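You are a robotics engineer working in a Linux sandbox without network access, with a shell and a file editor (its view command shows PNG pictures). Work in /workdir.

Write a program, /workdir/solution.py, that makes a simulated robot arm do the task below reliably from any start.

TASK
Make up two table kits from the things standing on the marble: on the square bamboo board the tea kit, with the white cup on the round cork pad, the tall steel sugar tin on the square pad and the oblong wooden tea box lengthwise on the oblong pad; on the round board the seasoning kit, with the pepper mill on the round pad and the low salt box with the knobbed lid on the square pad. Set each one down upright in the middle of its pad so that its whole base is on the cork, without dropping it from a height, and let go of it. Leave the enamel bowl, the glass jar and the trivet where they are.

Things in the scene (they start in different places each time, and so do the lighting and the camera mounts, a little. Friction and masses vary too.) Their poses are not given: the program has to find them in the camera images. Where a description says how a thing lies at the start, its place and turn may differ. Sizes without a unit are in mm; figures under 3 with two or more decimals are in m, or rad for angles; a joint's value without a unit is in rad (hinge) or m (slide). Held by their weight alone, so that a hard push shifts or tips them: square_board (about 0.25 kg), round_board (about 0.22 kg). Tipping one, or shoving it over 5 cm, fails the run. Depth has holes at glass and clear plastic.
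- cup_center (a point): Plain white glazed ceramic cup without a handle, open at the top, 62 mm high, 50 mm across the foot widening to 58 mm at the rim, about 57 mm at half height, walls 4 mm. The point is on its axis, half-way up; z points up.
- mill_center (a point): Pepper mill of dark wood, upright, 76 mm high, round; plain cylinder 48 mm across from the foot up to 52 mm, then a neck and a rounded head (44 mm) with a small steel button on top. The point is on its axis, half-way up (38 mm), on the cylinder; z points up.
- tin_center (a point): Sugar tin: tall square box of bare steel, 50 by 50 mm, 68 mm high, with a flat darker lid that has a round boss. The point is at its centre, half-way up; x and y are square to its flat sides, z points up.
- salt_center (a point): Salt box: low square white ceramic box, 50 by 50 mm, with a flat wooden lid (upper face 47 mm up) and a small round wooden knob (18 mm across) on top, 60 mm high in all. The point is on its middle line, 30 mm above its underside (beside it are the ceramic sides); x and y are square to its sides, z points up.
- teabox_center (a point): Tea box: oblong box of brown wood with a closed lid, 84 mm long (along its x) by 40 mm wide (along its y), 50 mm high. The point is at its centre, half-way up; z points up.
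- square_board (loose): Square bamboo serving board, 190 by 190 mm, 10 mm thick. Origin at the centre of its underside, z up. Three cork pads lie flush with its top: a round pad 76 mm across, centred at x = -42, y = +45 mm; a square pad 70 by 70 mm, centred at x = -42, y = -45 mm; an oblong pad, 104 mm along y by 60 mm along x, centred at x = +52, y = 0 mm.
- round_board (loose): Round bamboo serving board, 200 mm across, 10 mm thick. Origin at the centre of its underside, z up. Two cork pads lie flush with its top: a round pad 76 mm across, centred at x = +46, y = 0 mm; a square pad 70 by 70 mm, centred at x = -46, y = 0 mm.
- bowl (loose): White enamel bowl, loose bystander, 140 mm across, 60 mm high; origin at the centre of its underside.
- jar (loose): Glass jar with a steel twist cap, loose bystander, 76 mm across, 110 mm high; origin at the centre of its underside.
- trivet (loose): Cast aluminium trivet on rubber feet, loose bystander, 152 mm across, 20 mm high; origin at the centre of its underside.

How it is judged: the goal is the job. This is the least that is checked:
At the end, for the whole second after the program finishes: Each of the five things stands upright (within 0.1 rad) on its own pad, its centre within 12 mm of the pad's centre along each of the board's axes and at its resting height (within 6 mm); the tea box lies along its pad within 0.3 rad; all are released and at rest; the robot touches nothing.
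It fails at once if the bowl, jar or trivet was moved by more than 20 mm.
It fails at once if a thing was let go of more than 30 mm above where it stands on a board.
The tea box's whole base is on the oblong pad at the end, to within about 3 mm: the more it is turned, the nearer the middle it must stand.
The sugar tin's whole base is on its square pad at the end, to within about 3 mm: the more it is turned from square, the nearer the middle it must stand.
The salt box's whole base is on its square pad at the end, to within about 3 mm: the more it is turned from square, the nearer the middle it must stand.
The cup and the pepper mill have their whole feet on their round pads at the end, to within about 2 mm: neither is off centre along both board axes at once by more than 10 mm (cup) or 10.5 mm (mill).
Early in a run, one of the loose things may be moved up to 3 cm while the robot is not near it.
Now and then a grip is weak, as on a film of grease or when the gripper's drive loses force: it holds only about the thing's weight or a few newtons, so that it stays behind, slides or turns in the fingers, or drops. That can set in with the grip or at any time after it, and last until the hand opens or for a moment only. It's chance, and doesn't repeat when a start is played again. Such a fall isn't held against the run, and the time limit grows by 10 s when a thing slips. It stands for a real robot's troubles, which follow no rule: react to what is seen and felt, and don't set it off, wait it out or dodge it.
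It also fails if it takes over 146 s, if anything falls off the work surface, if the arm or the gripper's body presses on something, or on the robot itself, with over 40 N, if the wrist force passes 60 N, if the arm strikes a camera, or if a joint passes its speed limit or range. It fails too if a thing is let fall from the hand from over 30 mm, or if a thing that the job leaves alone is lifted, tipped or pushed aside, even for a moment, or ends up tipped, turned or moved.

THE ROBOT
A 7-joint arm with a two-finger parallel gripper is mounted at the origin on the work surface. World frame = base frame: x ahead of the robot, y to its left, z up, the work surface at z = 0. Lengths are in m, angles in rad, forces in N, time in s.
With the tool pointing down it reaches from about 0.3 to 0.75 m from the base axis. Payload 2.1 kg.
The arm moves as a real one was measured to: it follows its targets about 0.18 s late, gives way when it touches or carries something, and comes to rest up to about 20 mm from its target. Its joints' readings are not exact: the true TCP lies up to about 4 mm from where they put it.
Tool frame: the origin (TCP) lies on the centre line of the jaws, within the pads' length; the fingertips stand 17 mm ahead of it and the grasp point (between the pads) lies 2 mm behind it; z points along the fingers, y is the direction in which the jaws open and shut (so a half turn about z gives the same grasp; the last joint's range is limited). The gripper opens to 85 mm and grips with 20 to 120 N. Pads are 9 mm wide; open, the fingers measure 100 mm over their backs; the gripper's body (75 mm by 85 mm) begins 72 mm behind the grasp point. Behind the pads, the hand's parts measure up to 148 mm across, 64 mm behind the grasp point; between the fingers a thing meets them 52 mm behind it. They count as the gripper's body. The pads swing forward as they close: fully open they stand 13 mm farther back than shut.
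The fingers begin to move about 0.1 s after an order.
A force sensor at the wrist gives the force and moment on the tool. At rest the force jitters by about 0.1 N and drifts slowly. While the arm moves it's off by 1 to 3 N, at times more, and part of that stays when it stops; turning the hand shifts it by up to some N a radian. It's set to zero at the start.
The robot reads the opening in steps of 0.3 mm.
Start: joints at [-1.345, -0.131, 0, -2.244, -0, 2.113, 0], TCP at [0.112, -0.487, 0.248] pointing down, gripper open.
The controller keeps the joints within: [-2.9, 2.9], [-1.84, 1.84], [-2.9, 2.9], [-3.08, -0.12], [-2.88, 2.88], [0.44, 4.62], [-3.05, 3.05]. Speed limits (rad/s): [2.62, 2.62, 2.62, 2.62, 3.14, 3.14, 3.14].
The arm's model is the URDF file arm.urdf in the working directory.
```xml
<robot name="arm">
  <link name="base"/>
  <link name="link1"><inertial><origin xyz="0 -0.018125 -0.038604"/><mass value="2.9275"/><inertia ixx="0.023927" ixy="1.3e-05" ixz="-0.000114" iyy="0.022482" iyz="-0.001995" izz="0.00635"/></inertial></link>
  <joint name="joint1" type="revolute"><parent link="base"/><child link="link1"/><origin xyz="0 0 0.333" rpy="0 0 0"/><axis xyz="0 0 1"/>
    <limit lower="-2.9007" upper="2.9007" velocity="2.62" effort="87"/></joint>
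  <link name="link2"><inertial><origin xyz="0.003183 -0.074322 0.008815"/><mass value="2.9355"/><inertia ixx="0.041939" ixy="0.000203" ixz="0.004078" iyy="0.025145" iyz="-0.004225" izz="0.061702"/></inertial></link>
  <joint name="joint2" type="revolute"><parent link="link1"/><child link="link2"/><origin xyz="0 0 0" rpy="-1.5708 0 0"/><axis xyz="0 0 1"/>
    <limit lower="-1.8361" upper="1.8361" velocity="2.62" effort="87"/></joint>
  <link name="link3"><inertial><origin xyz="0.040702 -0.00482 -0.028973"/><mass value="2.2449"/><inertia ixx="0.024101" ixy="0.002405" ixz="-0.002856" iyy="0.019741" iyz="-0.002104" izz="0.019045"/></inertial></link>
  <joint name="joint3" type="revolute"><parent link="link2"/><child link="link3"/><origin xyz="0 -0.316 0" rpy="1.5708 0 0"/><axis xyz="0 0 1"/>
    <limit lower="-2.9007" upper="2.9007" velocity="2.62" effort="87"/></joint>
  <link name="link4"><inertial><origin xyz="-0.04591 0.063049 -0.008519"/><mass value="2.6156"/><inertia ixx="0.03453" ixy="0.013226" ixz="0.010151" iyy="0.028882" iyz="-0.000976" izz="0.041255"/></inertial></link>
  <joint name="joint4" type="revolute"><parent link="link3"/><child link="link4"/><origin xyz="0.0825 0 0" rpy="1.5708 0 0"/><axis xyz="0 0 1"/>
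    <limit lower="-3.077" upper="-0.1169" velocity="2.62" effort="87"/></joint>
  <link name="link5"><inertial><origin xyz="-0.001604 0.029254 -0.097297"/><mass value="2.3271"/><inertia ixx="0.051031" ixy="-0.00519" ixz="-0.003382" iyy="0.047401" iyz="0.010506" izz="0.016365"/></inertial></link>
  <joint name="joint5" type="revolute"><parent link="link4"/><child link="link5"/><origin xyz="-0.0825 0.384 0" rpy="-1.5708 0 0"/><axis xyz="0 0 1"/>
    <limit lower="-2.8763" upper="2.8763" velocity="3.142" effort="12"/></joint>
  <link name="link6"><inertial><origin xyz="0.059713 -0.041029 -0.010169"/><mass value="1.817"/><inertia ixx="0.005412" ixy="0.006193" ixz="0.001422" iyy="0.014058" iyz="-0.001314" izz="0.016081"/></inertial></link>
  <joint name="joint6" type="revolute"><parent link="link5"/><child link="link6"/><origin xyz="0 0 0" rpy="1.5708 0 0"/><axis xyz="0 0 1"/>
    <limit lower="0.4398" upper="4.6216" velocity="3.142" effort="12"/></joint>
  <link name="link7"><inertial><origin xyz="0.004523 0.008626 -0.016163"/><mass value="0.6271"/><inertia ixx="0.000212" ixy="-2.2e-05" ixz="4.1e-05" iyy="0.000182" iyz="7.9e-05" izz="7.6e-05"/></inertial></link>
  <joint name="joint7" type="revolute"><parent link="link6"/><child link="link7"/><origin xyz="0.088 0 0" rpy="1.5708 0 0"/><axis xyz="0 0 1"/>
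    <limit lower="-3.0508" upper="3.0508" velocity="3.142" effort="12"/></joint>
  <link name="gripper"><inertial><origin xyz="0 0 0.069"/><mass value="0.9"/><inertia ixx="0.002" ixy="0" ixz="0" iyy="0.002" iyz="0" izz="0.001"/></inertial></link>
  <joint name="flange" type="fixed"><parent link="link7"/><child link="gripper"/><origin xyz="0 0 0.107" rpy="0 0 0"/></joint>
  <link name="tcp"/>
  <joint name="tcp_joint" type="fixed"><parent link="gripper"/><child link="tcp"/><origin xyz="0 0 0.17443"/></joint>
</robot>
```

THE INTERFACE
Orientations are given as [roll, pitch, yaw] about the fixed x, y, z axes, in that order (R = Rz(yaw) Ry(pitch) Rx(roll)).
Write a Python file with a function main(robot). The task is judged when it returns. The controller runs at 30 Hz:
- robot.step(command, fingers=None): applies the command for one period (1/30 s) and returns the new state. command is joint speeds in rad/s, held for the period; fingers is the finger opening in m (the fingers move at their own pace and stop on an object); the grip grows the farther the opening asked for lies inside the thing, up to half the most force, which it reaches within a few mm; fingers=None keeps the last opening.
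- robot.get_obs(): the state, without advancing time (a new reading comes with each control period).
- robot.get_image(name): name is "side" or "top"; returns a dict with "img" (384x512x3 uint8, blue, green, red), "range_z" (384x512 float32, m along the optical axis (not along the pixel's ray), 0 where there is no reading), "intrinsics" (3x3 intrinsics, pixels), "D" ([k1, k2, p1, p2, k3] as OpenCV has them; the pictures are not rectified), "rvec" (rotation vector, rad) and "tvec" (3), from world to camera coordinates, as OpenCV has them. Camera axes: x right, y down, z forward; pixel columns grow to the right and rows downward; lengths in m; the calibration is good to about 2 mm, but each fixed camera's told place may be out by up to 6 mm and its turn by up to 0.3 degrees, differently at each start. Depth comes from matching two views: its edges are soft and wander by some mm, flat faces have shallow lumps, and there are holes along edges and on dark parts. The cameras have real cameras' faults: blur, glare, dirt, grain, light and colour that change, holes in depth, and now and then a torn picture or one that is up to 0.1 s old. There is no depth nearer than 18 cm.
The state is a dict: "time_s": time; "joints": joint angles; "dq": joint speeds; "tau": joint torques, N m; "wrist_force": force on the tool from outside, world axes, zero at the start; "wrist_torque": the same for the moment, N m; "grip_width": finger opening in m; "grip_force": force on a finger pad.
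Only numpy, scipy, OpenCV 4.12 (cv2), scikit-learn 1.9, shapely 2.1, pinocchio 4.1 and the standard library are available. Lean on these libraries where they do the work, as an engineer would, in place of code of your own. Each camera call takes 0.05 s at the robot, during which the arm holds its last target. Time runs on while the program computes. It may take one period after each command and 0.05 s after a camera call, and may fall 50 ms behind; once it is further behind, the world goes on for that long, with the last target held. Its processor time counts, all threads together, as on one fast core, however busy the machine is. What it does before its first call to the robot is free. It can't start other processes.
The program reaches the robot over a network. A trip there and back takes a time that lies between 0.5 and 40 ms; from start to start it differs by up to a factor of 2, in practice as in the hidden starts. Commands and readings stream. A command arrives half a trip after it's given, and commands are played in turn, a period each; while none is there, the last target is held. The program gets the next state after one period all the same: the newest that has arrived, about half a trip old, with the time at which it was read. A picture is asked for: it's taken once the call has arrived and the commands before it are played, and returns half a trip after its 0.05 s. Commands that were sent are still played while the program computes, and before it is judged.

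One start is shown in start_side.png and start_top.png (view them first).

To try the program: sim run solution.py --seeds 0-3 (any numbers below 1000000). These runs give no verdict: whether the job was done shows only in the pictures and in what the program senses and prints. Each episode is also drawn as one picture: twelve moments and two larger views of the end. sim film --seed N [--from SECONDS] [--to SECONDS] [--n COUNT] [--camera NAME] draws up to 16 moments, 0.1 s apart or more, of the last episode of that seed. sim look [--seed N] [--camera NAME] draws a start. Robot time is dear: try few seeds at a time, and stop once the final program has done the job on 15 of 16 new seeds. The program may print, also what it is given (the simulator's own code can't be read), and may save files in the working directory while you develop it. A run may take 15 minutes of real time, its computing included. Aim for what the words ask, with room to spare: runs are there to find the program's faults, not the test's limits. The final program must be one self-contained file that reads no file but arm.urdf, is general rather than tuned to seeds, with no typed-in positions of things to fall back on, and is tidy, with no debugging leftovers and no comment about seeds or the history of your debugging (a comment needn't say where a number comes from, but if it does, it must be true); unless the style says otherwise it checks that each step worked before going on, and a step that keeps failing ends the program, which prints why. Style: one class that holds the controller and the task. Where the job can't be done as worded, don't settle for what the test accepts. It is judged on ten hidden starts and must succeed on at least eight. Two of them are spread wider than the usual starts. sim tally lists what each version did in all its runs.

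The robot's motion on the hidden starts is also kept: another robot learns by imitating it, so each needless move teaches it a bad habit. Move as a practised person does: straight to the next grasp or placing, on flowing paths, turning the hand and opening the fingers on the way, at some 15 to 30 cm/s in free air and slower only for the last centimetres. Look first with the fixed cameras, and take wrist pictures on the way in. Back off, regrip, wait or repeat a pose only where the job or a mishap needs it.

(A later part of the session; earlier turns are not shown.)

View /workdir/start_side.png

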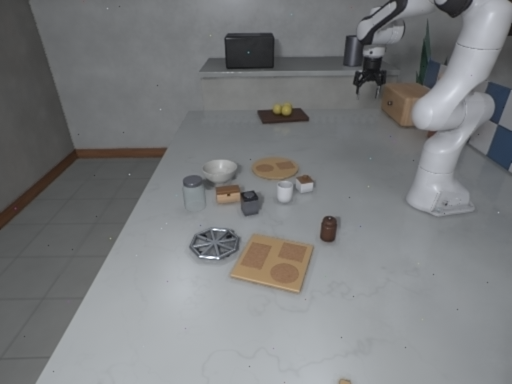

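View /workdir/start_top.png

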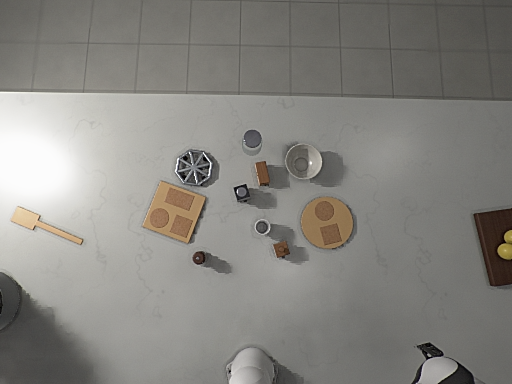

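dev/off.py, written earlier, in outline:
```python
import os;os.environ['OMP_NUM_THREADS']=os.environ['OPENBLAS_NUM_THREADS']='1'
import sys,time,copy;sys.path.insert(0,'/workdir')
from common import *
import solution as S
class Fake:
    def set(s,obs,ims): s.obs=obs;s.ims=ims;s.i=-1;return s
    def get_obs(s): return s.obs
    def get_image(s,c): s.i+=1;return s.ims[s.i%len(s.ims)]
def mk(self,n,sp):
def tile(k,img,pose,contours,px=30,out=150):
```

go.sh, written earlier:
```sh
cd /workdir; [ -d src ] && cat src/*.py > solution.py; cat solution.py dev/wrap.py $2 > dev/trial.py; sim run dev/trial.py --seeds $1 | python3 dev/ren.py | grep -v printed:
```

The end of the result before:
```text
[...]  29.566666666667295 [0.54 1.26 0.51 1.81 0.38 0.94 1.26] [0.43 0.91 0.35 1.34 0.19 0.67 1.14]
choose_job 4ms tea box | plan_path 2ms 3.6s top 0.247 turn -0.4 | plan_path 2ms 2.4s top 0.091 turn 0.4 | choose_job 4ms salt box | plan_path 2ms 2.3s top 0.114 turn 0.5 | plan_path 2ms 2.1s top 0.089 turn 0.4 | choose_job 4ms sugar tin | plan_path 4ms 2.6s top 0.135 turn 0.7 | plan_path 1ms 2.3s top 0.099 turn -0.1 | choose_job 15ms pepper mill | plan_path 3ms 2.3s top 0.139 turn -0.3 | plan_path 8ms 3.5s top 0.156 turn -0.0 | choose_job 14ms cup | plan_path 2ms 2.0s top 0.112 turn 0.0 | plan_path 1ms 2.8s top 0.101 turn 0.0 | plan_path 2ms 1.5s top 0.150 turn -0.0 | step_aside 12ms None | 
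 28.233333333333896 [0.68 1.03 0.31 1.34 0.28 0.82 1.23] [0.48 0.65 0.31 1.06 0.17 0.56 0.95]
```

```bash
cd /workdir; bash dev/go.sh 0-1
cat > dev/pl.py <<'E'
from off import *
log,views,ev,caps=pickle.load(open(f'data/r{sys.argv[1]}.pkl','rb'))
if len(sys.argv)>2: log=[l for l in log if float(sys.argv[2])<l[0]['time_s']<float(sys.argv[3])]
import pinocchio as pin
m=pin.buildModelFromUrdf('arm.urdf');d=m.createData();F=m.getFrameId('tcp')
def fk(q):
    pin.framesForwardKinematics(m,d,q);return d.oMf[F].copy()
g=lambda k:np.array([l[0][k] for l in log]);t=g('time_s');A=[fk(q) for q in g('joints')];B=[fk(l[1]) for l in log]
p=np.array([a.translation for a in A]);r=np.array([a.translation for a in B])
plot([('z,speed',t,np.c_[p[:,2],np.linalg.norm(np.gradient(p,t,axis=0),axis=1)]),('err mm',t,(p-r)*1e3),('ang err',t,[pin.log3(a.rotation@b.rotation.T) for a,b in zip(A,B)]),('cmd',t[1:],np.diff([l[2] for l in log],axis=0)*30),('Fz',t,g('wrist_force')[:,2]),('w,force',t,np.c_[g('grip_width')*1e3,g('grip_force')])],'pics/a.png',H=170)
E
python3 dev/pl.py 0
```

View /workdir/pics/a.png

```text
seed 0: ran (33.81 s, 0.53 s of it while the program computed)
  peaks (forces smoothed over 0.04 s; joint_speed as a share of its limit): {'wrist_N': 10.34, 'joint_speed': 0.49}
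    3.38 grip salt box w 48.5/50.0 f 56 open 80 cap [ 1.5 -0.8] 1
    5.55   salt box down err [ 3.6 -1.2  1.3] ang 0.003 push 4.3 minforce 63.5
    5.85 MOVED sugar tin [ 9.5 13.   0. ] 0.0
    8.68   placed salt box [-2.7 -3.9] mis 4.9
    8.71 grip pepper mill w 46.3/48.0 f 40 open 78 cap [ 2.3 -0.8] 3
    11.07   pepper mill down err [ 2.4 -0.5  1. ] ang 0.007 push 3.9 minforce 62.7
    13.63   placed pepper mill [2.8 1.9] mis 3.4
    13.63 MOVED salt box [6.  5.5 0. ] 0.01
    13.67 grip sugar tin w 48.8/50.0 f 63 open 80 cap [ 1.8 -0.8] 5
    17.10   sugar tin down err [-0.1  2.5  0.1] ang 0.003 push 5.2 minforce 63.2
    17.39 MOVED salt box [3.5 2.5 0. ] 0.0
    20.15   placed sugar tin [2.8 2.4] mis 4.3
    20.15 MOVED salt box [-9.5 -7.5  0. ] 0.0
    20.18 grip tea box w 38.5/40.0 f 59 open 70 cap [ 2.9 -0.7] 7
    22.58   tea box down err [1.7 1.9 0.5] ang 0.008 push 2.6 minforce 60.2
    22.88 MOVED salt box [6.5 5.5 0. ] 0.0
    25.74   placed tea box [0.2 0.1] mis 1.4
    25.82 grip cup w 56.4/58.0 f 62 open 85 cap [1.6 0.1] 9
    29.02   cup down err [ 0.7  2.1 -0.4] ang 0.007 push 3.8 minforce 62.4
    29.32 MOVED tea box [-5.   3.5  0. ] 0.01
    31.15 LOST cup
    31.15 MOVED tea box [ 5.  -3.5  0. ] 0.01
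    32.29 FOUND cup [0.559 0.453 0.039] up [-1.  0.  0.]
    STOPPED no room or no reach to grasp the cup
seed 1: ran (38.27 s, 0.35 s of it while the program computed)
  peaks (forces smoothed over 0.04 s; joint_speed as a share of its limit): {'wrist_N': 19.96, 'joint_speed': 0.56}
    4.18 MOVED cup [ -9.  -18.5   0. ] 0.0
    4.22 grip sugar tin w 48.8/50.0 f 65 open 80 cap [-4.5  2.3] 1
    7.22   sugar tin down err [ 0.9 -1.9  0. ] ang 0.012 push 3.6 minforce 64.3
    10.40   placed sugar tin [3.6 0.4] mis 4.4
    10.43 grip tea box w 38.5/40.0 f 57 open 70 cap [-5.3  3.5] 3
    12.83   tea box down err [-1.3 -1.2 -0.2] ang 0.007 push 1.9 minforce 60.2
    15.15 grip cup w 56.1/58.0 f 66 open 85 cap [-4.8  3.6] 5
    17.75   cup down err [ 0.1 -1.5 -1.6] ang 0.004 push 5.1 minforce 65.7
    20.50   placed cup [ 4.4 -1.1] mis 4.5
    20.50   placed tea box [-2.4 -1.6] mis 2.9
    20.53 grip pepper mill w 46.3/48.0 f 46 open 78 cap [-4.7  2.6] 7
    23.73   pepper mill down err [1.5 1.9 1.6] ang 0.008 push 3.4 minforce 63.1
    24.02 MOVED round board [-2.  -3.1  0. ] 0.04
    26.61   placed pepper mill [-1.4  1.1] mis 1.7
    26.64 grip salt box w 49.3/50.0 f 25 open 80 cap [-4.7  1.9] 9
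    29.07   salt box down err [1.7 2.4 0.8] ang 0.007 push 4.3 minforce 63.5
    31.26   placed salt box [2.2 5.3] mis 8.5
    33.15 grip salt box w 48.5/50.0 f 57 open 80 cap [-4.3  0.7] 12
    34.68   salt box down err [-1.4  0.7  0.2] ang 0.008 push 3.5 minforce 63.2
    36.87   placed salt box [-1.7 -4.4] mis 7.9
    DONE [4.5, 4.4, 2.9, 1.1, 7.9] [1, 1, 1, 1, 2]
seed 0 drawn, picture: /workdir/pics/film_25_0.png
seed 1 drawn, picture: /workdir/pics/film_25_1.png
2 run
```

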